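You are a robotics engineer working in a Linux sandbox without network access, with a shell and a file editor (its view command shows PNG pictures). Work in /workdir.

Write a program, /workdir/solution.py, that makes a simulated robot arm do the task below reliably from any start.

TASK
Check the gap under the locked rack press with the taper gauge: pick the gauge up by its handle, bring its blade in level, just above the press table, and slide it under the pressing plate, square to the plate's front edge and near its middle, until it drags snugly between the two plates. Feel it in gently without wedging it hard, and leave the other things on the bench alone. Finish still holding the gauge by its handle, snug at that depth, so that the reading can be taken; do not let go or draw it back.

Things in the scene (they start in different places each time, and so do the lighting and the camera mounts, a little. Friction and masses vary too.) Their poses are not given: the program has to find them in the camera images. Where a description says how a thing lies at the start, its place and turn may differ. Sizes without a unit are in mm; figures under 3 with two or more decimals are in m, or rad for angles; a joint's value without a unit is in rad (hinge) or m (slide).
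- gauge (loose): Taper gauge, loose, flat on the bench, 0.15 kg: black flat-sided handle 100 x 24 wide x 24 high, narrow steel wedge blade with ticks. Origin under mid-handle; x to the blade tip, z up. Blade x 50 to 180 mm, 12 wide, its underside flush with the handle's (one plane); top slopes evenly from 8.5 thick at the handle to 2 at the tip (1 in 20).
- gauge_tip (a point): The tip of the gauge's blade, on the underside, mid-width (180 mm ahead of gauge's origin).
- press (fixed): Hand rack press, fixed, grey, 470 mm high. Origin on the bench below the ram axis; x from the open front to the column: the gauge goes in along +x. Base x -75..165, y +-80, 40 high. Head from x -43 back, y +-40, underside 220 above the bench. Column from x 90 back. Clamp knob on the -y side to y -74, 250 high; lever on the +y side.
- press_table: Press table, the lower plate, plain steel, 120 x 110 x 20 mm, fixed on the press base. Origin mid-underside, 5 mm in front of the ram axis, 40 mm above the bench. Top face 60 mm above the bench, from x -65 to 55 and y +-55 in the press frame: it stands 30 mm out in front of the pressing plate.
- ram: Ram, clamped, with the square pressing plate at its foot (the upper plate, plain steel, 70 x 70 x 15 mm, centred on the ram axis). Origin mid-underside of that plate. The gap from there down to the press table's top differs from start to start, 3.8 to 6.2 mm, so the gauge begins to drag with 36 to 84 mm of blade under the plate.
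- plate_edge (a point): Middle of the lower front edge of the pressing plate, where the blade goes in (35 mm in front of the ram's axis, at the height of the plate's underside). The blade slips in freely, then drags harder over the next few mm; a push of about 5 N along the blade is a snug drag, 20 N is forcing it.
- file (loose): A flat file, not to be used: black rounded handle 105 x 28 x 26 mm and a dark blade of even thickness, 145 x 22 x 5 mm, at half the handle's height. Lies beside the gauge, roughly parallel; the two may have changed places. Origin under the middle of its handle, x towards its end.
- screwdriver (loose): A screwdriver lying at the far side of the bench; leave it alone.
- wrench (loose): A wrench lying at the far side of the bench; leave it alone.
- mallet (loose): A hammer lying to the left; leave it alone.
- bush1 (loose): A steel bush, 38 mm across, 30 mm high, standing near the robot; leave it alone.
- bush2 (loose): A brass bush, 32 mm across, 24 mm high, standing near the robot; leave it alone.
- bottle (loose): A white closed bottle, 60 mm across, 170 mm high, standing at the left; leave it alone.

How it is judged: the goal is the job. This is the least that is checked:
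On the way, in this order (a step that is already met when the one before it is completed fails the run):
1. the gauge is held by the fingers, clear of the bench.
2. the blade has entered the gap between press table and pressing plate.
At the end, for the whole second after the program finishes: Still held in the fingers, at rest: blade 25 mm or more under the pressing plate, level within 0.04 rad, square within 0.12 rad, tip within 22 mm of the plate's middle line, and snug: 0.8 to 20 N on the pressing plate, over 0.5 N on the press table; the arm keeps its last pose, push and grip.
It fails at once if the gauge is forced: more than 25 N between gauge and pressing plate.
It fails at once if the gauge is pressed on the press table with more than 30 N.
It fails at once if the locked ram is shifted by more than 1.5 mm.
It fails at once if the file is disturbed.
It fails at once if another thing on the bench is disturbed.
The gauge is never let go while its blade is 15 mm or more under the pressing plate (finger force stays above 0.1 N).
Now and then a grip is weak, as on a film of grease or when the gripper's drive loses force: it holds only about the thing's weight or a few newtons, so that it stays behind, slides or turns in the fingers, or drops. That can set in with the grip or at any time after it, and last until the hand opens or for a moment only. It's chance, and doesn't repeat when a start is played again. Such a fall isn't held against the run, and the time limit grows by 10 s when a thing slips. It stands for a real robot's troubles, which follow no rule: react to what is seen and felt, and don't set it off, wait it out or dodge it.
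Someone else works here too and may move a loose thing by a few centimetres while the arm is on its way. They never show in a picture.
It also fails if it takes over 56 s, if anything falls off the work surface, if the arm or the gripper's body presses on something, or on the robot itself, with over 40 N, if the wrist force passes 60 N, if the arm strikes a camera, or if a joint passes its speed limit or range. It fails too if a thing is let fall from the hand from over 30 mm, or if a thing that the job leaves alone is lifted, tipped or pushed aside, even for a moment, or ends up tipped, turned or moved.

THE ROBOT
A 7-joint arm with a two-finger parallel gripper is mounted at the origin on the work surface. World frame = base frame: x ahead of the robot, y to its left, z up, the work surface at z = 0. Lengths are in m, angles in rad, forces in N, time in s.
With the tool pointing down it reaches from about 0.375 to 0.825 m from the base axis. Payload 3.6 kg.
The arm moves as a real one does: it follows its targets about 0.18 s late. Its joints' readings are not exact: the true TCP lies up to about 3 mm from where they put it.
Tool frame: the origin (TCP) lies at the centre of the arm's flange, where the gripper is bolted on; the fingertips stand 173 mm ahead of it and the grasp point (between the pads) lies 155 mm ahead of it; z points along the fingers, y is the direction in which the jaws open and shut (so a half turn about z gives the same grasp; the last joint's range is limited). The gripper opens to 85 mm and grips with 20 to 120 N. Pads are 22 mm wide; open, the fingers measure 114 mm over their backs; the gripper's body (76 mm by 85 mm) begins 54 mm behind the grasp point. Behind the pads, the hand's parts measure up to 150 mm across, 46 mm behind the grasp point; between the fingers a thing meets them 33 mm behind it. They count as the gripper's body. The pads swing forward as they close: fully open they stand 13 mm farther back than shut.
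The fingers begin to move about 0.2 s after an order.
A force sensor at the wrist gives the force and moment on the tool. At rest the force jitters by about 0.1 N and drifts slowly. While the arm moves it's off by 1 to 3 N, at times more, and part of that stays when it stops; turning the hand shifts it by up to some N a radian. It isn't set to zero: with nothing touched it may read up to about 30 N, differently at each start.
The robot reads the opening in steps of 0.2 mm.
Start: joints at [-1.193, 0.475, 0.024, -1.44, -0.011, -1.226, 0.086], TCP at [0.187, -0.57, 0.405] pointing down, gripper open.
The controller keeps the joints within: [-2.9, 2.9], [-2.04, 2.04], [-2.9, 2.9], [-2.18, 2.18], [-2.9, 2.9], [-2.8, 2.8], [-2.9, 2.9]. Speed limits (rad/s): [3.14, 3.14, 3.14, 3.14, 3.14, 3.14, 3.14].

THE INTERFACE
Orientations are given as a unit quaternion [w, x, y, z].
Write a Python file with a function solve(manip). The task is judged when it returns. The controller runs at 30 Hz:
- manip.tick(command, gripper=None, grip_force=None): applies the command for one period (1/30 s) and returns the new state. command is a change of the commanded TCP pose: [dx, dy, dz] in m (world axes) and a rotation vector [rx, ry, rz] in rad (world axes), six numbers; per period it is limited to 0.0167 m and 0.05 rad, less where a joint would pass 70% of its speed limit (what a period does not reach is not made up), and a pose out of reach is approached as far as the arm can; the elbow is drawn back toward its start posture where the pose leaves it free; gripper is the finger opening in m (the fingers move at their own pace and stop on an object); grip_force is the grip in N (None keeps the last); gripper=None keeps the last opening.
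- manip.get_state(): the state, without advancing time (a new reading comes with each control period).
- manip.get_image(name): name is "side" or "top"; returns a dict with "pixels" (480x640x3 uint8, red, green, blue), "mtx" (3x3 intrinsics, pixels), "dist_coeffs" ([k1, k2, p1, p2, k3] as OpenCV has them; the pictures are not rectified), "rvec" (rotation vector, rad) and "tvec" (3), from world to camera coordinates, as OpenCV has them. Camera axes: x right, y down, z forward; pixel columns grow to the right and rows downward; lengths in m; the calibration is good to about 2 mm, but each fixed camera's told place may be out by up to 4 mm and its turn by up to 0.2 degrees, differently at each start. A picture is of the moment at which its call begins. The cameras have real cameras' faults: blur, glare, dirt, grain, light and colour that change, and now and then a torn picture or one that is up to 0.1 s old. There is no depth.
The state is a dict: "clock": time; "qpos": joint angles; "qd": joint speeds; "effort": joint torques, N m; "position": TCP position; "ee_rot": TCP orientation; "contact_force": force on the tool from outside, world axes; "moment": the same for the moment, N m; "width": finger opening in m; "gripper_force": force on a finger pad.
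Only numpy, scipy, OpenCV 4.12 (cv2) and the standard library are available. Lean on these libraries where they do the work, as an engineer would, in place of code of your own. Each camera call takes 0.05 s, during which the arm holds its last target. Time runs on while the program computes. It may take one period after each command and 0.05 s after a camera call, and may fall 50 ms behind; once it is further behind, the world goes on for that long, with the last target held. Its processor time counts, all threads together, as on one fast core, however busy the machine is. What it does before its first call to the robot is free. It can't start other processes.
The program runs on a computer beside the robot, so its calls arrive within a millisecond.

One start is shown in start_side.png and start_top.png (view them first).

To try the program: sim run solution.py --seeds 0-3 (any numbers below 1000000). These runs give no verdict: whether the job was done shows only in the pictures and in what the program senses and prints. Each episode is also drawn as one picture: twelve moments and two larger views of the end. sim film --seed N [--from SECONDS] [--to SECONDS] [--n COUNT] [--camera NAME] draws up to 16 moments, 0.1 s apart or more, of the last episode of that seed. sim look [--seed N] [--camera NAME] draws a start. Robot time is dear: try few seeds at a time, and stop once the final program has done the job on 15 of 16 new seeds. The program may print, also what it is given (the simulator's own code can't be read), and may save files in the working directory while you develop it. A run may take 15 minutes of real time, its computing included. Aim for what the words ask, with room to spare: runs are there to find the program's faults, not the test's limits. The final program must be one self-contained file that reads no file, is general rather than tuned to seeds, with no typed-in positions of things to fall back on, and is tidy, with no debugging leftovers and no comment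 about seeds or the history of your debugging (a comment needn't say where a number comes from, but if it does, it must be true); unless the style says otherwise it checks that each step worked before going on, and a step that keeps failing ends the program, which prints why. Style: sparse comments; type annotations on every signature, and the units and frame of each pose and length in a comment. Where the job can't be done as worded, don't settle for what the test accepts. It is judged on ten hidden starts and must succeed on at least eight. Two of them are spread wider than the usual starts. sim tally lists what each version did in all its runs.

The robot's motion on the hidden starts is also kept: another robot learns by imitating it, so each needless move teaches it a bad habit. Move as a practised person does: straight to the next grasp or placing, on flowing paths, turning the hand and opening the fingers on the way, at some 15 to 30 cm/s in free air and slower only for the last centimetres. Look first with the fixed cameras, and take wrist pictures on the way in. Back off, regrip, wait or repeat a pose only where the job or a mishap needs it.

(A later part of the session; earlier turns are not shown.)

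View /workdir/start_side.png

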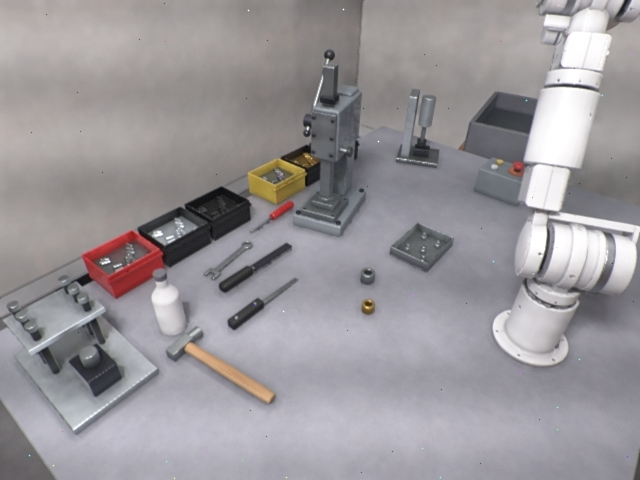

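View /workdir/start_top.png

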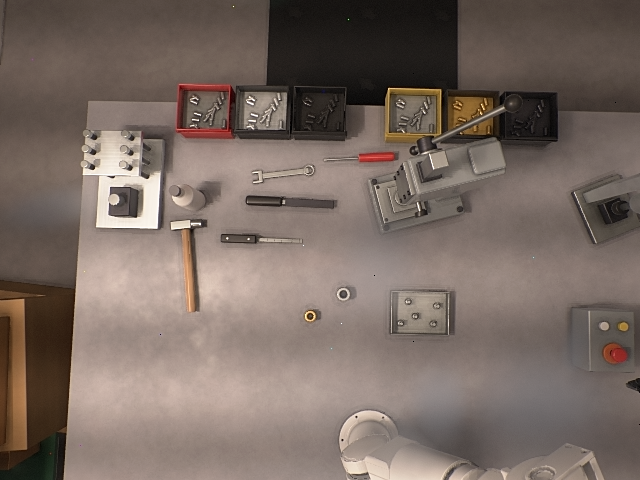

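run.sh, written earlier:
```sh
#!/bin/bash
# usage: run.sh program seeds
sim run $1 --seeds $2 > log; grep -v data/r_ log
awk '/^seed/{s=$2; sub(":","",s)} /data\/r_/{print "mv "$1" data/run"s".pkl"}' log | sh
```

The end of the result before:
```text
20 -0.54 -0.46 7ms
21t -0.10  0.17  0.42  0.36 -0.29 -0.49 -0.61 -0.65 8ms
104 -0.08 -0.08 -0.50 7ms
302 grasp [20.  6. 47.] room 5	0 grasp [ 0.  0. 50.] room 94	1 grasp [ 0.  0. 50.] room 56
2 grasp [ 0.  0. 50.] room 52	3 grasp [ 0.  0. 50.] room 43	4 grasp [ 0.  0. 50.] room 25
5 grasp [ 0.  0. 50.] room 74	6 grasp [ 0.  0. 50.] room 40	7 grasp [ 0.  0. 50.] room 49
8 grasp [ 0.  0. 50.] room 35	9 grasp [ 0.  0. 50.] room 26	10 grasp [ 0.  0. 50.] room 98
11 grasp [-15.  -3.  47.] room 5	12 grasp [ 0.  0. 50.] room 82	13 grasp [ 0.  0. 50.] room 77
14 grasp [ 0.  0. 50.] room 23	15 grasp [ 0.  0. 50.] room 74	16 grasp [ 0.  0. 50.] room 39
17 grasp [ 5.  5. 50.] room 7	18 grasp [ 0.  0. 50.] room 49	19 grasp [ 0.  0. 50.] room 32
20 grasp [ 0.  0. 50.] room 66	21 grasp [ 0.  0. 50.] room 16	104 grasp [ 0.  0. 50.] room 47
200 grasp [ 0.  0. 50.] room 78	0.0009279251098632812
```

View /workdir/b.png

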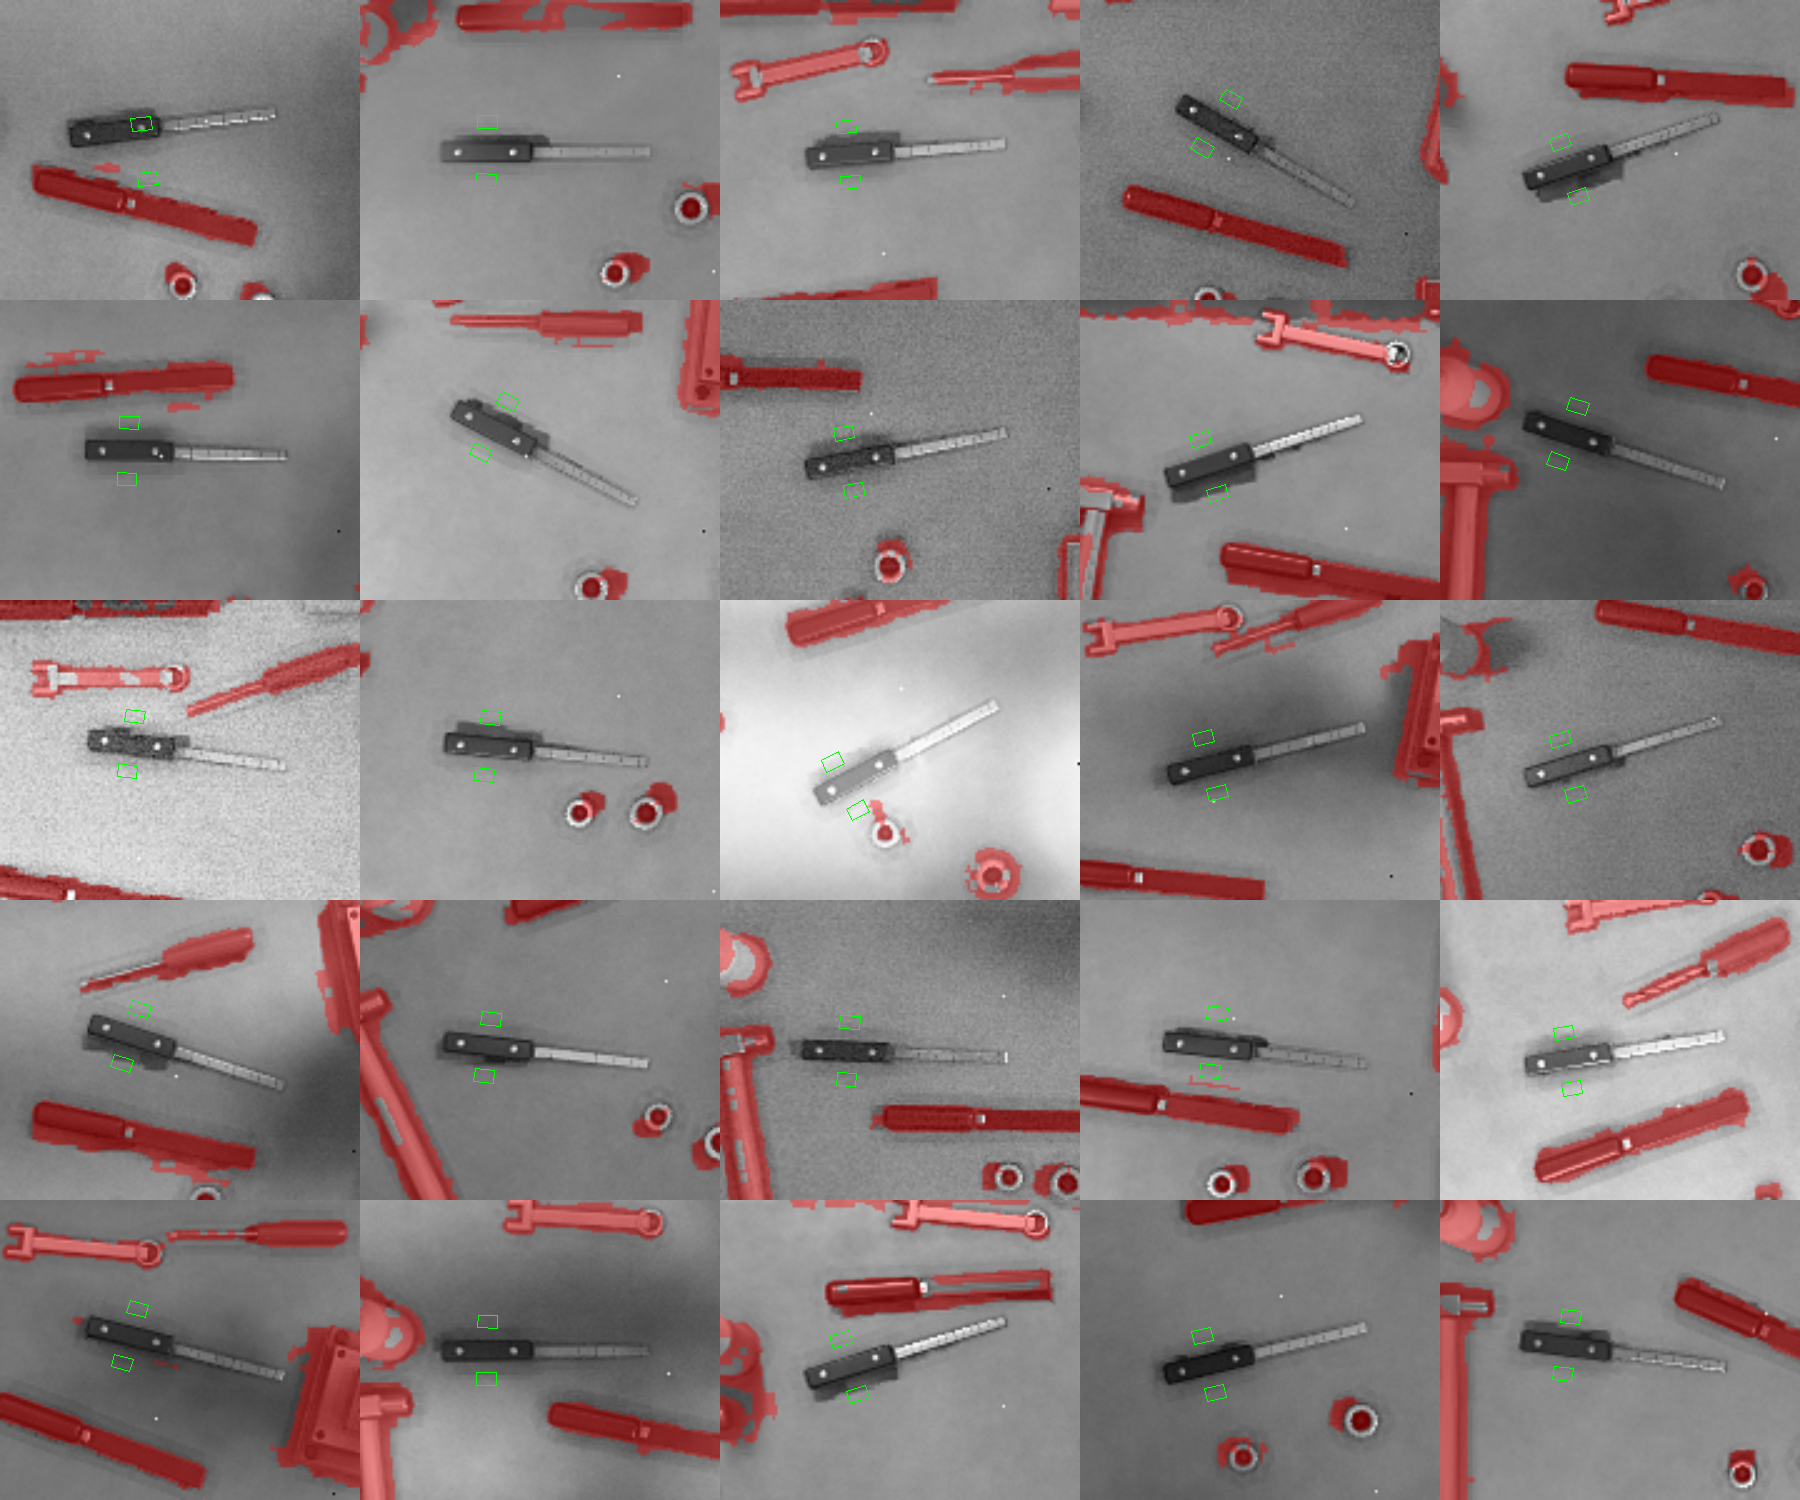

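```bash
cd /workdir && cat work.py
```

```bash
cd /workdir && cat tr.py; cat run.sh; cat logtail.py; sim tally | tail -8
```

```text
"""Feel a taper gauge into the gap under a locked rack press.

Units are m, rad, s and N, and vectors are in the world frame, unless a comment says otherwise.
A "flat pose" is (x [m], y [m], yaw [rad]) of a thing's frame on the bench, in the world frame.
The gauge's "rise" [rad] is how far it is tipped up about its tail when its blade lies on the press.
"""
from __future__ import annotations

from collections import deque
from collections.abc import Callable, Iterator, Sequence
from functools import partial
from itertools import product
from typing import Any, NamedTuple

import cv2
import numpy as np
from scipy.interpolate import BSpline
from scipy.spatial.transform import Rotation
from scipy.special import ndtr

Array = np.ndarray
UP = np.array([0.0, 0.0, 1.0])
CAMERAS = ("top", "side")

# Gauge, in its own frame [m].
HANDLE_HALF_LENGTH, HANDLE_WIDTH, HANDLE_HEIGHT = 0.050, 0.024, 0.024
TIP_X, BLADE_WIDTH, RIVET_X = 0.180, 0.012, 0.030

# Press, in its own frame [m]. The marks are its dark bolt heads and knobs: x, y, z, radius.
TABLE_Z, TABLE_FRONT_X, PLATE_FRONT_X = 0.060, -0.065, -0.035
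BASE_FRONT_X, BASE_HALF_WIDTH = -0.075, 0.080
PRESS_HEAD_X = (-0.043, 0.165)
PRESS_MARKS = np.array(
    [(x, y, 0.0415, 0.007) for x, y in ((-0.061, 0.066), (-0.061, -0.066), (0.149, -0.066))]
    + [(x, y, TABLE_Z, 0.005) for x, y in ((-0.057, 0.046), (-0.057, -0.046), (0.047, -0.046))]
    + [(-0.040, y, z, 0.005) for y in (-0.027, 0.027) for z in (0.242, 0.292, 0.342)]
    + [(-0.005, -0.068, 0.249, 0.014), (0.166, 0.073, 0.453, 0.016)]
)

SEARCH_CENTRE, SEARCH_RADIUS = np.array([0.4, 0.1]), 0.55  # bench within reach [m, world]
GAUGE_FIT, PRESS_FIT = 0.64, 0.42  # least fits that count as having seen the thing
GLANCE_FIT = 0.57  # the same for the gauge close to where it was
LYING_WEIGHTS = (3, 3, 2, 2, 3, 3, 2, 2, 1)  # of the features in gauge_probes
TAIL_WEIGHTS = (2, 2, 3, 0, 3, 0, 0, 0, 0)

ATTEMPTS = 5
PERIOD = 1 / 30  # [s]
FREE_SPEED, ACCELERATION = 0.28, 0.6  # [m/s], [m/s^2]
INNER_REACH = 0.37  # least distance of the TCP from the base axis [m]
LAST_JOINT_RANGE = 2.9  # [rad]
GRASP_HEIGHT = 0.178  # TCP above the underside of the held gauge [m]
PAD_WIDTH, FINGER_THICKNESS = 0.022, 0.0145  # [m]
AIM_ERROR = 0.0033  # standard deviation assumed for cameras and arm together [m]
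OPENING, GRIP_FORCE = 0.050, 65.0  # [m], [N]
FIRM_GRIP, TIGHT_GRIP = 0.85 * GRIP_FORCE, 120.0  # least sound reading; order for a sliding handle [N]
TIP_STIFFNESS = 1500.0  # of the held blade's tip, upwards [N/m]
HAND_MASS, HAND_DEPTH = 1.1, 0.09  # of hand and gauge [kg]; their centre of mass below the TCP [m]
BUMP_FORCE = 9.0  # [N]
LOOSE_DEPTH, MOST_DEPTH = 0.024, 0.105  # blade under the plate: less than any gap takes, and more [m]
SNUG_PUSH = 4.3  # [N]; the lagging arm adds a little after it is told to stop


class StepFailed(Exception):
    """A step cannot be completed; the message says why."""


class Mishap(Exception):
    """Something went wrong that a fresh grasp may put right."""


# ---------------------------------------------------------------- vision

class View:
    """An undistorted log-brightness picture with its camera."""

    def __init__(self, shot: dict, bias: Array) -> None:
        """`bias` [m, world] is how far from their agreed place this camera sees things."""
        mtx = np.asarray(shot["mtx"], float)
        rot = cv2.Rodrigues(np.asarray(shot["rvec"], float))[0]
        tvec = np.ravel(shot["tvec"]) + rot @ bias
        grey = np.float32(cv2.cvtColor(np.asarray(shot["pixels"]), cv2.COLOR_RGB2GRAY))
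        maps = cv2.initUndistortRectifyMap(
            mtx, np.asarray(shot["dist_coeffs"], float), None, mtx, grey.shape[::-1], cv2.CV_32FC1)
        self.image = cv2.remap(np.log(grey + 15), *maps, cv2.INTER_CUBIC, borderMode=cv2.BORDER_REPLICATE)
        self.smooth = cv2.GaussianBlur(self.image, (0, 0), 0.6)
        self.matrix = np.float32(mtx @ np.column_stack([rot, tvec]))
        self.focal_length = mtx[0, 0]  # [pixels]
        self.eye = -rot.T @ tvec  # [m, world]

    def sample(self, image: Array, points: Array) -> Array:
        """Values of `image` at an (a, b, 3) array of points [m, world]."""
        pixels = cv2.perspectiveTransform(np.float32(points), self.matrix)
        return cv2.remap(image, pixels, None, cv2.INTER_LINEAR, borderMode=cv2.BORDER_REPLICATE)

    def plan(self, image: Array, cells: Array, height: float, size: tuple[int, int]) -> Array:
        """`image` laid on the plane z = height [m]; `cells` (2x3) maps a cell to world x, y [m]."""
        homography = self.matrix @ np.vstack([cells, [0, 0, height], [0, 0, 1]])
        return cv2.warpPerspective(image, homography, size, borderMode=cv2.BORDER_REPLICATE,
                                   flags=cv2.INTER_LINEAR | cv2.WARP_INVERSE_MAP)

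    def dark_spots(self, sigma: float) -> Array:
        """How much each pixel looks like a dark spot of scale `sigma` [pixels], from 0 to 1."""
        blurred = cv2.GaussianBlur(self.image, (0, 0), sigma)
        xx, yy, xy = (cv2.Sobel(blurred, cv2.CV_32F, i, j, scale=sigma**2 / 4)
                      for i, j in ((2, 0), (0, 2), (1, 1)))
        curvature = np.maximum((xx + yy) / 2 - cv2.magnitude((xx - yy) / 2, xy), 0)
        return curvature / (curvature + 0.04)


class Sighting(NamedTuple):
    """A thing's flat pose and fit in each view."""

    poses: Array
    fits: Array
    rise: float = 0.0

    def merit(self) -> float:
        return float(np.sum(self.fits**4))

    def merged(self, least: float) -> Array:
        """One flat pose: clear views count equally, those that fit under `least` hardly at all."""
        least = min(least, self.fits.max())
        return np.average(self.poses, axis=0, weights=np.clip(self.fits - least + 0.03, 0, 0.08))


def placed(poses: Array, points: Array) -> Array:
    """Points (m, 3) [m, thing's frame] for each of n flat poses, as (n, m, 3) [m, world]."""
    x, y, yaw = np.float32(poses).T[:, :, None]
    px, py, pz = np.float32(points).T
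    cos, sin = np.cos(yaw), np.sin(yaw)
    return np.stack([x + cos * px - sin * py, y + sin * px + cos * py, pz + 0 * x], axis=-1)


def climb(score: Callable[[Array], Array], start: Array, step: Sequence[float]) -> tuple[Array, float]:
    """Maximise a vectorised score on ever finer grids; `step` has the units of `start`."""
    offsets = np.array(list(product(range(-2, 3), repeat=len(start)))) * step
    for shrink in (1.0, 0.5, 0.2):
        trials = start + shrink * offsets
        scores = score(trials)
        start = trials[scores.argmax()]
    return start, float(scores.max())


def distinct(candidates: list[tuple[float, Array]], count: int) -> list[Array]:
    """The best-scoring flat poses that lie apart from each other."""
    kept: list[Array] = []
    for _, pose in sorted(candidates, key=lambda c: -c[0]):
        if len(kept) < count and all(np.hypot(*(pose - k)[:2]) > 0.015 for k in kept):
            kept.append(pose)
    return kept


def press_score(view: View, spots: Sequence[Array], poses: Array) -> Array:
    """Fit, 0 to 1, of flat poses of the press; `spots` holds the small and the large spot map."""
    points = placed(poses, PRESS_MARKS[:, :3])
    small, large = (view.sample(image, points) for image in spots)
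    return np.where(PRESS_MARKS[:, 3] > 0.01, large, small).mean(axis=1)


def find_press(views: Sequence[View]) -> Sighting:
    """The press's marks vote for its flat pose; each view then refines the winners."""
    cell, margin = 0.005, 40  # [m], [cells]
    x0, y0 = SEARCH_CENTRE - SEARCH_RADIUS
    size = int(2 * SEARCH_RADIUS / cell)
    cells = np.array([[cell, 0, x0 - margin * cell], [0, cell, y0 - margin * cell]])
    spots = [(view.dark_spots(1.3), view.dark_spots(3.5)) for view in views]
    layers = [sum(view.plan(cv2.dilate(maps[int(radius > 0.01)], None), cells, z,
                            (size + 2 * margin,) * 2) for view, maps in zip(views, spots))
              for _, _, z, radius in PRESS_MARKS]
    candidates = []
    for yaw in np.arange(-np.pi, np.pi, 0.05):
        shifts = np.rint(placed(np.array([[0, 0, yaw]]), PRESS_MARKS[:, :3])[0] / cell).astype(int) + margin
        votes = sum(layer[r:r + size, c:c + size] for layer, (c, r, _) in zip(layers, shifts))
        _, best, _, (col, row) = cv2.minMaxLoc(votes)
        candidates.append((best, np.array([x0 + col * cell, y0 + row * cell, yaw])))
    results = []
    for start in distinct(candidates, 4):
        poses, fits = zip(*(climb(partial(press_score, view, maps), start, (0.003, 0.003, 0.02))
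                            for view, maps in zip(views, spots)))
        results.append(Sighting(np.array(poses), np.array(fits)))
    return max(results, key=Sighting.merit)


def gauge_probes(eye: Array, span: tuple[float, float]) -> Array:
    """Pairs of points across the gauge's features as seen from `eye`, all [m, gauge frame].

    The shape is (feature, pair, brighter or darker, 3). The features are the handle's two sides
    (over x in `span`), its tail and front, the tail and front rivets, the blade's two sides and its tip.
    """
    t = np.linspace(-1, 1, 8)
    reach, half = 0.0028, HANDLE_WIDTH / 2

    def edge(x: Any, y: Any, top: Any, normal: tuple[int, int, int]) -> Array:
        """The outline runs along the foot of a face that is in sight, else along its top."""
        line = np.column_stack(np.broadcast_arrays(x, y, top * (eye @ normal < 0)))
        return np.stack([line + reach * np.array(normal), line - reach * np.array(normal)], axis=1)

    ring = np.array([(sx * x, sy * y, 0) for x, y in ((0.009, 0.001), (0.007, 0.004))
                     for sx in (-1, 1) for sy in (-1, 1)])
    blade_x = 0.120 + 0.054 * t
    return np.array(
        [edge(np.linspace(*span, len(t)), s * half, HANDLE_HEIGHT, (0, s, 0)) for s in (-1, 1)]
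        + [edge(s * HANDLE_HALF_LENGTH, 0.008 * t, HANDLE_HEIGHT, (s, 0, 0)) for s in (-1, 1)]
        + [np.stack([0 * ring, ring], axis=1) + (s * RIVET_X, 0, HANDLE_HEIGHT) for s in (-1, 1)]
        + [edge(blade_x, s * BLADE_WIDTH / 2, 0.002 + (TIP_X - blade_x) / 20, (0, s, 0)) for s in (-1, 1)]
        + [edge(TIP_X, 0.004 * t, 0.002, (1, 0, 0))])


def gauge_score(view: View, probes: Array, weights: Sequence[float]) -> Array:
    """Fit, at most 1, of each of n placings of the gauge's probes (n, m, 3) [m, world]."""
    values = view.sample(view.smooth, probes).reshape(len(probes), len(weights), -1, 2)
    contrast = values[..., 0] - values[..., 1]
    # Glare and dirt wash out all features alike, so contrast is relative to the handle's.
    contrast /= np.clip(contrast[:, :2].mean(axis=(1, 2)).max(), 0.3, 1.0)
    handle = np.tanh(contrast[:, :4] / 0.7).mean(axis=2)
    rivets = np.tanh(np.maximum(contrast[:, 4:6].min(axis=2), 0) / 0.25)
    blade = np.abs(np.tanh(contrast[:, 6:] / 0.3).mean(axis=2))  # steel may look light or dark
    return np.average(np.hstack([handle, rivets, blade]), axis=1, weights=weights)


def file_likeness(view: View, pose: Array) -> float:
    """0 for a slim, light blade at this flat pose; 1 for one as broad and dark as its handle."""
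    across = np.linspace(-0.028, 0.028, 21)
    points = np.array([(x, y, 0.01) for x in (-0.015, 0, 0.015, 0.10, 0.13, 0.16) for y in across])
    profiles = np.exp(view.sample(view.smooth, placed(pose[None], points))).reshape(2, 3, -1)
    bench = np.maximum(profiles[..., :2].mean(axis=2), profiles[..., -2:].mean(axis=2))
    shade = np.square(np.maximum(1 - profiles / bench[..., None], 0)).mean(axis=2)
    handle, blade = np.median(shade, axis=1)
    return float(np.clip((blade / (handle + 1e-6) - 0.3) / 0.3, 0, 1))


def lying_score(view: View, near: Array, rise: float) -> Callable[[Array], Array]:
    """Scores flat poses of the gauge that are close to the flat pose `near`."""
    eye = Rotation.from_euler("z", -near[2]).apply(view.eye - (*near[:2], 0))
    probes = gauge_probes(eye, (-0.043, 0.043)).reshape(-1, 3)
    tail = (-HANDLE_HALF_LENGTH, 0, 0)
    probes = Rotation.from_euler("y", -rise).apply(probes - tail) + tail
    return lambda poses: gauge_score(view, placed(poses, probes), LYING_WEIGHTS)


def fit_gauge(view: View, start: Array, rise: float = 0.0) -> tuple[Array, float]:
    """Flat pose of the gauge within 10 mm of the flat pose `start`, and its fit (at most 1)."""
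    pose, fit = climb(lying_score(view, start, rise), start, (0.003, 0.003, 0.04))
    return pose, fit * (1 - 0.5 * file_likeness(view, pose))


def comb_for_gauge(view: View, near: Array, radius: float, rise: float) -> tuple[Array, float]:
    """Flat pose and fit of the gauge, from a dense search `radius` [m] around the flat pose `near`."""
    steps = np.arange(-radius, radius + 1e-6, 0.005)
    offsets = np.stack(np.meshgrid(steps, steps, np.linspace(-0.4, 0.4, 9)), axis=-1).reshape(-1, 3)
    poses = near + offsets[np.hypot(*offsets.T[:2]) <= radius]
    scores = lying_score(view, near, rise)(poses)
    leaders = distinct([(scores[i], poses[i]) for i in np.argsort(scores)[-60:]], 3)
    return max((fit_gauge(view, pose, rise) for pose in leaders), key=lambda r: r[1])


def dark_bars(view: View, centre: Array, radius: float, count: int) -> list[Array]:
    """Flat poses of handle-sized dark bars within `radius` [m] of `centre` (x, y) [m, world]."""
    cell = 0.004  # [m]
    half = int(radius / cell) + 20
    inside = cv2.circle(np.zeros((2 * half, 2 * half), np.uint8), (half, half), half - 20, 1, -1)
    candidates = []
    for yaw in np.arange(0, np.pi, np.pi / 24):
        axes = cell * Rotation.from_euler("z", yaw).as_matrix()[:2, :2]
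        cells = np.column_stack([axes, centre - axes @ (half, half)])
        plan = view.plan(view.smooth, cells, HANDLE_HEIGHT / 2, inside.shape)
        core, ends = cv2.blur(plan, (3, 5)), cv2.blur(plan, (5, 5))
        beside = np.minimum(np.roll(plan, 6, 0), np.roll(plan, -6, 0)) - core
        beyond = np.minimum(np.roll(ends, 15, 1), np.roll(ends, -15, 1)) - cv2.blur(core, (21, 1))
        contrast = cv2.blur(beside / (np.abs(beside) + 0.2), (25, 1)) + 0.7 * beyond / (np.abs(beyond) + 0.2)
        mask = inside.copy()
        for _ in range(count):
            _, best, _, where = cv2.minMaxLoc(contrast, mask)
            cv2.circle(mask, where, 10, 0, -1)
            candidates.append((best, np.append(cells @ (*where, 1), yaw)))
    return distinct(candidates, count)


def sight_gauge(views: Sequence[View], leader: View, near: Array, rise: float) -> Sighting:
    """The gauge as the view `leader` finds it around the flat pose `near`, refitted in every view."""
    start, _ = comb_for_gauge(leader, near, 0.03, rise)
    poses, fits = zip(*(fit_gauge(view, start, rise) for view in views))
    return Sighting(np.array(poses), np.array(fits), rise)


def find_gauge(views: Sequence[View], centre: Array, radius: float, yaw: float | None) -> Sighting:
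    """The likeliest flat-lying gauge within `radius` [m] of `centre` (x, y) [m, world].

    If `yaw` [rad] is given, the blade is known to point within a quarter turn of it.
< truncated lines 290-576 >
...alg.norm(self.velocity))
        lead_in = [self.target + 0.1 * self.velocity] if pace > 0.03 else []
        points = spline(np.array([self.target, *lead_in, *controls]), 200)
        along = np.r_[0, np.cumsum(np.linalg.norm(np.diff(points, axis=0), axis=1) + 1e-9)]
        total, done = along[-1], 0.0
        first_yaw, turn = self.yaw, wrapped(yaw - self.yaw)
        turning = (min(0.03, 0.25 * total), 0.85 * total)  # stretch of the path [m]
        bend = np.linalg.norm(np.gradient(np.gradient(points, along, axis=0), along, axis=0), axis=1)
        limit = np.sqrt(1.5 * ACCELERATION / (bend + 1e-6)).clip(0.04, FREE_SPEED)
        limit = np.minimum(limit, 0.8 * np.ptp(turning) / max(abs(turn), 1e-9))
        limit = np.minimum(limit, last_speed + 3.0 * (total - along))
        braking = np.minimum.accumulate((limit**2 + ACCELERATION * along)[::-1])[::-1]
        limit = np.sqrt(braking - ACCELERATION * along)
        while done < total:
            pace = min(pace + ACCELERATION * PERIOD, np.interp(done, along, limit))
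            done = min(done + pace * PERIOD, total)
            share = np.interp(done, turning, (0, 1))
            self.yaw = first_yaw + turn * share**2 * (3 - 2 * share)
            self.step(np.array([np.interp(done, along, axis) for axis in points.T]), opening)
            yield total - done

    def move(self, controls: Sequence[Array], yaw: float) -> None:
        """Glide to the end of the TCP `controls` [m, world] and to `yaw` [rad]."""
        for _ in self.glide(controls, yaw, last_speed=0.05):
            pass
        self.hold(0.1)


# ---------------------------------------------------------------- the job

def way_past_press(scene: Scene, start: Array, ending: list[Array]) -> list[Array]:
    """Spline controls from TCP `start` to `ending` on the robot's side of the press [m, world]."""
    bearing = np.arctan2(scene.press[1], scene.press[0])
    if np.arctan2(start[1], start[0]) > bearing - 0.1:
        return ending
    routes = np.array([[start, r1 * heading(bearing - 0.3) + start[2] * UP,
                        r2 * heading(bearing + 0.3) + start[2] * UP, *ending]
                       for r1, r2 in product(np.arange(0.34, 0.62, 0.015), repeat=2)])
    points = spline(routes.swapaxes(0, 1), 60)
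    x, y, _ = np.moveaxis(scene.in_press_frame(points), -1, 0)
    room = np.hypot(x - np.clip(x, *PRESS_HEAD_X), y).min(axis=0)
    nearest = np.linalg.norm(points[..., :2], axis=-1).min(axis=0)
    length = np.linalg.norm(np.diff(points, axis=0), axis=-1).sum(axis=0)
    best = np.argmin(length + 10 * np.maximum(0.18 - room, 0) + 100 * np.maximum(INNER_REACH - nearest, 0))
    routes[best, 1:3, 2] += np.clip(3 * (0.16 - room[best]), 0, 0.1)  # where tight, over the clamp knob
    print("room", room[best].round(3), nearest[best].round(3))  #DBG
    return list(routes[best, 1:])


def reach(arm: Arm, scene: Scene) -> None:
    """Bring the open fingers down around the handle, following the gauge if it is moved."""
    arm.step(arm.target, arm.opening)
    if arm.target[2] < GRASP_HEIGHT + HANDLE_HEIGHT:  # already astride it, for a regrip
        arm.move([np.append(arm.target[:2], GRASP_HEIGHT)], arm.yaw)
        return
    free = arm.wrench(10)
    for spare in (0.4, 0.2, 0.2, 0.2):  # more at first, so that a nudge does not change the grasp
        arm.choose_turn([scene.gauge, scene.press - TIP_X * heading(scene.press[2])], spare)
        arm.hold_x, aside, arm.opening = scene.plan_grasp()
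        grasp = np.float64(placed(scene.gauge[None], np.array([[arm.hold_x, aside, GRASP_HEIGHT]]))[0, 0])
        arm.pick_up = np.append(grasp[:2], scene.gauge[2])
        headroom = np.clip(arm.target[2] - GRASP_HEIGHT, 0.08, 0.15)
        ending = [grasp + headroom * UP, grasp + 0.06 * UP, grasp]
        glances = [0.13, 0.072] if arm.target[2] > GRASP_HEIGHT + 0.16 else [0.072]  # still to go [m]
        for left in arm.glide(way_past_press(scene, arm.target, ending), scene.gauge[2], opening=arm.opening):
            if glances:
                free = arm.wrench(10)
                if left < glances[0] and scene.gauge_moved(in_sight=glances.pop(0) > 0.1):
                    break
            elif arm.bumped(free):
                raise Mishap("the fingers touched something on the way down")
        else:
            return
    raise Mishap("the gauge keeps being moved")


def on_handle(arm: Arm) -> bool:
    return bool(abs(arm.state["width"] - HANDLE_WIDTH) < 0.005)


def check_held(arm: Arm) -> None:
    if not on_handle(arm):
        raise Mishap("the handle is not between the fingers")


def grip(arm: Arm) -> Array:
    """Close on the handle; returns the empty hand's wrench."""
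    for _ in range(11):  # the fingers have not arrived yet
        arm.step(arm.target, 0.0, GRIP_FORCE)
    empty = arm.wrench(6)
    for _ in range(20):
        width = arm.state["width"]
        arm.step(arm.target)
        if arm.state["gripper_force"] > FIRM_GRIP and width - arm.state["width"] < 0.0003:
            check_held(arm)
            return empty
    raise Mishap("the grip did not build up")


def carry(arm: Arm, scene: Scene, empty: Array, level: float) -> Array:
    """Bring the tip just over the press table, which it touches at TCP height `level` [m, world].

    Returns the wrench with the gauge hanging free there.
    """
    forward = heading(scene.press[2])
    ledge = np.append(scene.press[:2], level) + ((TABLE_FRONT_X + PLATE_FRONT_X) / 2 - arm.overhang) * forward
    start = arm.target
    controls = [start + 0.06 * UP, start + 0.095 * UP, ledge - 0.04 * forward + 0.025 * UP,
                ledge + 0.025 * UP, ledge + 0.001 * UP]
    free, glances, last_glance = empty, 0, -np.inf
    usual_hang, usual_grip = 0.0, arm.state["gripper_force"]
    for left in arm.glide(controls, scene.press[2], last_speed=0.008):
        check_held(arm)
        if arm.state["gripper_force"] < FIRM_GRIP:
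            raise Mishap("the grip gave way")
        if glances == 0 and arm.position[2] < start[2] + 0.052:
            continue
        if arm.bumped(empty):
            raise Mishap("the gauge ran into something")
        if left < 0.012:
            if tip_load(arm, free) > 1.2:
                raise Mishap("the tip met the press table early")
            continue
        free = arm.wrench(8)
        # The blade's weight is too slight to judge a slip by; a change in it only prompts a glance.
        trail = np.array(arm.trail)
        surge = (trail[6] - 2 * trail[3] + trail[0])[:3] @ heading(trail[3, 3]) / (3 * PERIOD) ** 2
        hang = arm.load(empty, 6)[2] - HAND_MASS * HAND_DEPTH * surge
        odd = hang < usual_hang - 0.035 or abs(arm.state["gripper_force"] - usual_grip) > 2
        due = glances == 0 or (glances == 1 and left < 0.09)
        if (due or odd) and arm.state["clock"] > last_glance + 0.25:
            print(f"  t {arm.state['clock']:.2f} due {due} hang {hang:.3f}", end=" ")  #DBG
            if scene.gauge_tilted(trail[-1], arm.hold_x):
                raise Mishap("the gauge has tipped in the fingers")
            glances, last_glance = glances + due, arm.state["clock"]
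            usual_hang, usual_grip = min(hang, 0.05), arm.state["gripper_force"]
    return arm.wrench(10)


def tip_load(arm: Arm, free: Array) -> float:
    """Upward force on the blade's tip [N], read from the moment, which is steadier than the force."""
    push, _, moment = arm.load(free, 3)
    jerk = min(push, 0.0) * HAND_DEPTH  # the hand's own inertia tips it the same way [N m]
    return (jerk - moment) / arm.overhang


def touch_table(arm: Arm, free: Array, level: float) -> float:
    """Feel for the press table near TCP height `level`; returns the height found [m, world]."""
    while tip_load(arm, free) < 0.55:
        if arm.position[2] < level - 0.0035 or arm.target[2] < level - 0.009:
            raise Mishap("the tip does not bear on the press table")
        arm.step(arm.target - 0.005 * PERIOD * UP)
        check_held(arm)
    found = float(arm.position[2] + tip_load(arm, free) / TIP_STIFFNESS)
    print("touch", round((found - level) * 1e3, 2))  #DBG
    if abs(found - level) > 0.0025:
        raise Mishap("the blade is not level")
    return found


def blade_depth(arm: Arm, scene: Scene) -> float:
    """Length of blade under the pressing plate [m, along the press's x axis]."""
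    return float(scene.in_press_frame(arm.position)[0] + arm.overhang - PLATE_FRONT_X)


def slide_in(arm: Arm, scene: Scene, free: Array, level: float) -> None:
    """Slide the blade along the table, at TCP height about `level` [m, world], until it drags snugly."""
    forward = heading(scene.press[2])
    height, drag_start = level - 0.0003, blade_depth(arm, scene)

    def advance(speed: float, most_lead: float, grip_force: float | None = None) -> None:
        """Go on at `speed` [m/s], the target at most `most_lead` [m] ahead of the lagging arm."""
        shift = min(speed * PERIOD, most_lead - (arm.target - arm.position) @ forward)
        arm.step(np.append((arm.target + shift * forward)[:2], height), grip=grip_force)

    for _ in range(round(15 / PERIOD)):
        check_held(arm)
        depth = blade_depth(arm, scene)
        push, lift, _ = arm.load(free, 2)
        pinch = push - 0.5 * abs(lift)  # without the drag of rubbing on one plate only
        if depth < LOOSE_DEPTH and push > SNUG_PUSH:
            break
        if 0.008 < depth < LOOSE_DEPTH and abs(pinch) < 1.5:  # any pinch read here is the sensor's drift
            free = free - np.outer((0.15 * pinch, 0), forward)
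        if push > SNUG_PUSH and (pinch > SNUG_PUSH - 1 or push > 2 * SNUG_PUSH):
            advance(0.0, 0.0008)
            arm.hold(0.4)
            check_held(arm)
            if arm.load(free, 5)[0] > SNUG_PUSH - 0.7:
                return
            continue
        if pinch < 0.5 or depth < LOOSE_DEPTH:
            drag_start = depth
        if depth > min(drag_start + 0.012, MOST_DEPTH):
            break
        speed = np.interp(depth, (0.002, 0.008, 0.018, 0.026), (0.022, 0.04, 0.04, 0.018))
        height = np.clip(height + 0.0003 * (lift - 0.2) * PERIOD, level - 0.002, level + 0.0015)
        # A joint that sticks and then catches up would wedge the blade by the whole lead.
        most_lead = np.interp(pinch, (0.6, 1.4), (0.008, 0.002))
        sliding = depth > drag_start + 0.006
        advance(np.interp(pinch, (0.5, 1.8), (speed, 0.004)), most_lead, TIGHT_GRIP if sliding else None)
    withdraw(arm, scene, free)
    raise Mishap("the blade was blocked, or the handle slid in the fingers")


def withdraw(arm: Arm, scene: Scene, free: Array) -> None:
    """Ease the blade out of the gap; if it stays put, keep hold rather than slide off the handle."""
    forward, deepest = heading(scene.press[2]), blade_depth(arm, scene)
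    for _ in range(round(8 / PERIOD)):
        if blade_depth(arm, scene) < -0.005:
            return
        speed = np.interp(deepest - blade_depth(arm, scene), (0.003, 0.010), (0.008, 0.04))
        arm.step(arm.target - speed * PERIOD * forward)
        check_held(arm)
        push, lift, _ = arm.load(free, 8)
        if blade_depth(arm, scene) < deepest - 0.025 and -push - 0.8 * abs(lift) > 1.2:
            while blade_depth(arm, scene) < deepest and arm.load(free, 2)[0] < SNUG_PUSH:
                arm.step(arm.target + 0.01 * PERIOD * forward)
            raise StepFailed("the grip is too weak to push the gauge snug or to draw it out")


def has_gauge(arm: Arm) -> bool:
    return bool(BLADE_WIDTH / 2 < arm.state["width"] < 1.5 * HANDLE_WIDTH)


def lay_down(arm: Arm, scene: Scene) -> None:
    """Lower the held gauge onto bare bench, which levels it again."""
    controls = [arm.target]
    x, y, _ = scene.in_press_frame(arm.target + arm.overhang * heading(arm.yaw))
    if x > -0.11 and abs(y) < 0.10:  # the tip is at the press
        controls = [arm.target - (x + 0.11) * heading(scene.press[2])] * 2
    spot = arm.pick_up
    if np.linalg.norm(arm.target[:2] - spot[:2]) > 0.04 or x > -0.08:
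        spot = scene.bare_spot(controls[0] + arm.overhang * heading(arm.yaw), arm.yaw)
        spot += arm.hold_x * heading(spot[2])
    print("lay", spot.round(3))  #DBG
    free = arm.wrench(5)
    controls += [np.append(spot[:2], z) for z in (arm.target[2], min(arm.target[2], GRASP_HEIGHT + 0.015))]
    for _ in arm.glide(controls, spot[2]):
        if not has_gauge(arm) or arm.load(free, 1)[1] > BUMP_FORCE:
            break
    while arm.target[2] > GRASP_HEIGHT + 0.001 and has_gauge(arm) and arm.load(free, 1)[1] < BUMP_FORCE:
        arm.step(arm.target - 0.02 * PERIOD * UP)
    arm.halt()
    if has_gauge(arm) and arm.position[2] > GRASP_HEIGHT + 0.028:
        raise StepFailed("something is in the way of laying the gauge down")


def start_afresh(arm: Arm, scene: Scene) -> None:
    """After a mishap: get the gauge onto the bench, let go and, if it has moved, find it again."""
    arm.halt()
    barely_lifted = np.linalg.norm(arm.target - (*arm.pick_up[:2], GRASP_HEIGHT)) < 0.04
    if has_gauge(arm) and arm.position[2] > GRASP_HEIGHT + 0.003:
        lay_down(arm, scene)
    in_place = barely_lifted and on_handle(arm) and arm.target[2] < GRASP_HEIGHT + 0.015
    arm.hold(0.35, arm.opening)
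    if in_place:
        return
    arm.move([np.append(arm.target[:2], max(GRASP_HEIGHT + 0.11, arm.target[2] + 0.02))], arm.yaw)
    if scene.seek_gauge(arm.target[:2], 0.2, arm.yaw):
        return
    aside = (INNER_REACH + 0.02) * heading(np.arctan2(scene.press[1], scene.press[0]) + 0.4) + 0.4 * UP
    arm.move([np.append(arm.target[:2], aside[2]), aside], scene.press[2])
    if not scene.seek_gauge(SEARCH_CENTRE, SEARCH_RADIUS, None):
        raise StepFailed("the gauge cannot be found again")


def gauge_the_gap(arm: Arm, scene: Scene) -> None:
    reach(arm, scene)
    empty = grip(arm)
    if scene.rise:
        arm.move([arm.target + 0.05 * UP], arm.yaw)
        raise Mishap("the gauge lay propped on the press, so it is held aslant")
    level = arm.position[2] + TABLE_Z  # TCP height with the blade on the press table [m, world]
    free = carry(arm, scene, empty, level)
    slide_in(arm, scene, free, touch_table(arm, free, level))
    print(f"Snug at about {blade_depth(arm, scene) * 1000:.0f} mm, pushing {arm.load(free, 5)[0]:.1f} N.")
    print("lift", round(arm.load(free, 5)[1], 2))  #DBG


def solve(manip: Any) -> None:
    try:
        scene = Scene(manip)
        arm = Arm(manip)
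        for attempt in range(ATTEMPTS):
            if attempt:
                start_afresh(arm, scene)
            try:
                gauge_the_gap(arm, scene)
                return
            except Mishap as mishap:
                print(f"Mishap at {arm.state['clock']:.1f} s: {mishap}.")
        arm.halt()
        raise StepFailed(f"{ATTEMPTS} attempts went wrong")
    except StepFailed as failure:
        print(f"Giving up: {failure}.")
```

```text
import pickle,io,contextlib,time
from work import *
T=[]
for sd in "302 0 1 2 3 4 5 6 7 8 9 10 11 12 13 14 15 16 17 18 19 20 21 104 200".split():
    L,I=pickle.load(open(f"data/run{sd}.pkl","rb"))
    class M:
        def get_image(s,n): return I[n=='side'][2]
    with contextlib.redirect_stdout(io.StringIO()): sc=Scene(M())
    if sd=='302': sc.gauge+=(-.031,-.014,0)
    print(sd,end=' ');t=time.time();x,y,o=sc.plan_grasp();t=time.time()-t
    a=np.repeat(np.exp(sc.top.image)[...,None],3,2)-15;a[sc.room<0]=a[sc.room<0]*.6+(100,0,0);a=np.uint8(a.clip(0,255))
    pr=lambda P:cv2.perspectiveTransform(placed(sc.gauge[None],np.array(P)),sc.top.matrix)[0]
    c=(pr([[.06,0,0]])[0]-(72,60)).astype(int);a=cv2.resize(a[c[1]:c[1]+120,c[0]:c[0]+144],None,fx=2.5,fy=2.5)
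    for s in -1,1: cv2.polylines(a,[np.int32((pr([[x+u*.011,y+s*(o/2+v*.0145),.015] for u,v in((-1,0),(1,0),(1,1),(-1,1))])-c+.5)*2.5)],True,(0,255,0))
    T.append(a)
print(t);cv2.imwrite('b.png',np.vstack([np.hstack(T[i:i+5]) for i in range(0,25,5)])[...,::-1])
#!/bin/bash
# usage: run.sh program seeds
sim run $1 --seeds $2 > log; grep -v data/r_ log
awk '/^seed/{s=$2; sub(":","",s)} /data\/r_/{print "mv "$1" data/run"s".pkl"}' log | sh

FAULT=None;HIDE=False
_solve = solve
class _Proxy:
    def __init__(s, m): s.m=m; s.log=[]; s.ims=[]; s.cmd=np.zeros(6); s.st=None
    def tick(s, c, gripper=None, grip_force=None):
        if FAULT and s.log:
            fn,n,dur,w=FAULT
            if s.st is None and sum(fn in l['fn'] for l in s.log)>=n: s.st=0; print("FAULT on",s.log[-1]['clock'])
            if s.st is not None and s.st>=0:
                s.st+=1
                if gripper: s.st=-1
                elif s.st>dur: s.st=-1; gripper=0.0
                else: gripper=w
        st=s.m.tick(c, gripper, grip_force); s.cmd=s.cmd+np.asarray(c)
        if HIDE and s.st is not None and 0.02<st['width']<0.0245: st=dict(st,gripper_force=66.5)
        import sys
        f=sys._getframe(); names=[]
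        while f: names.append(f.f_code.co_name); f=f.f_back
        s.log.append(dict(st,cmd=s.cmd.copy(),fn='/'.join(names[2:names.index('solve')][::-1]))); return st
    def get_state(s): return s.m.get_state()
    def get_image(s, n):
        st=s.m.get_state(); im=s.m.get_image(n); s.ims.append((n,st,im)); return im
def solve(manip):
    import pickle,time,traceback
    p=_Proxy(manip)
    try: _solve(p)
    except Exception: traceback.print_exc(); print(traceback.format_exc())
    finally:
        fn=f"data/r_{int(abs(p.ims[0][2]['tvec'][0])*1e9)%1000000}.pkl"; pickle.dump((p.log,p.ims),open(fn,'wb')); print(fn)
version 15, dev.py: 1 runs, on seeds 20; peak wrist force 7 N, highest fall 0 mm, largest shift of a thing to be left alone 0 mm
version 16, dev.py: 1 runs, on seeds 21; peak wrist force 12 N, highest fall 0 mm, largest shift of a thing to be left alone 0 mm
version 17, solution.py: 8 runs, on seeds 100-107; peak wrist force 10 N, highest fall 0 mm, largest shift of a thing to be left alone 0 mm
version 18, dev.py: 1 runs, on seeds 104; peak wrist force 12 N, highest fall 1 mm, largest shift of a thing to be left alone 0 mm
version 19, solution.py: 8 runs, on seeds 200-207; peak wrist force 10 N, highest fall 0 mm, largest shift of a thing to be left alone 0 mm
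version 20, dev.py: 1 runs, on seeds 200; peak wrist force 9 N, highest fall 0 mm, largest shift of a thing to be left alone 0 mm
version 21, solution.py as it stands: 9 runs, on seeds 200,300-307; peak wrist force 28 N, highest fall 1 mm, largest shift of a thing to be left alone 7 mm
version 22, dev.py: 1 runs, on seeds 302; peak wrist force 28 N, highest fall 0 mm, largest shift of a thing to be left alone 11 mm
```

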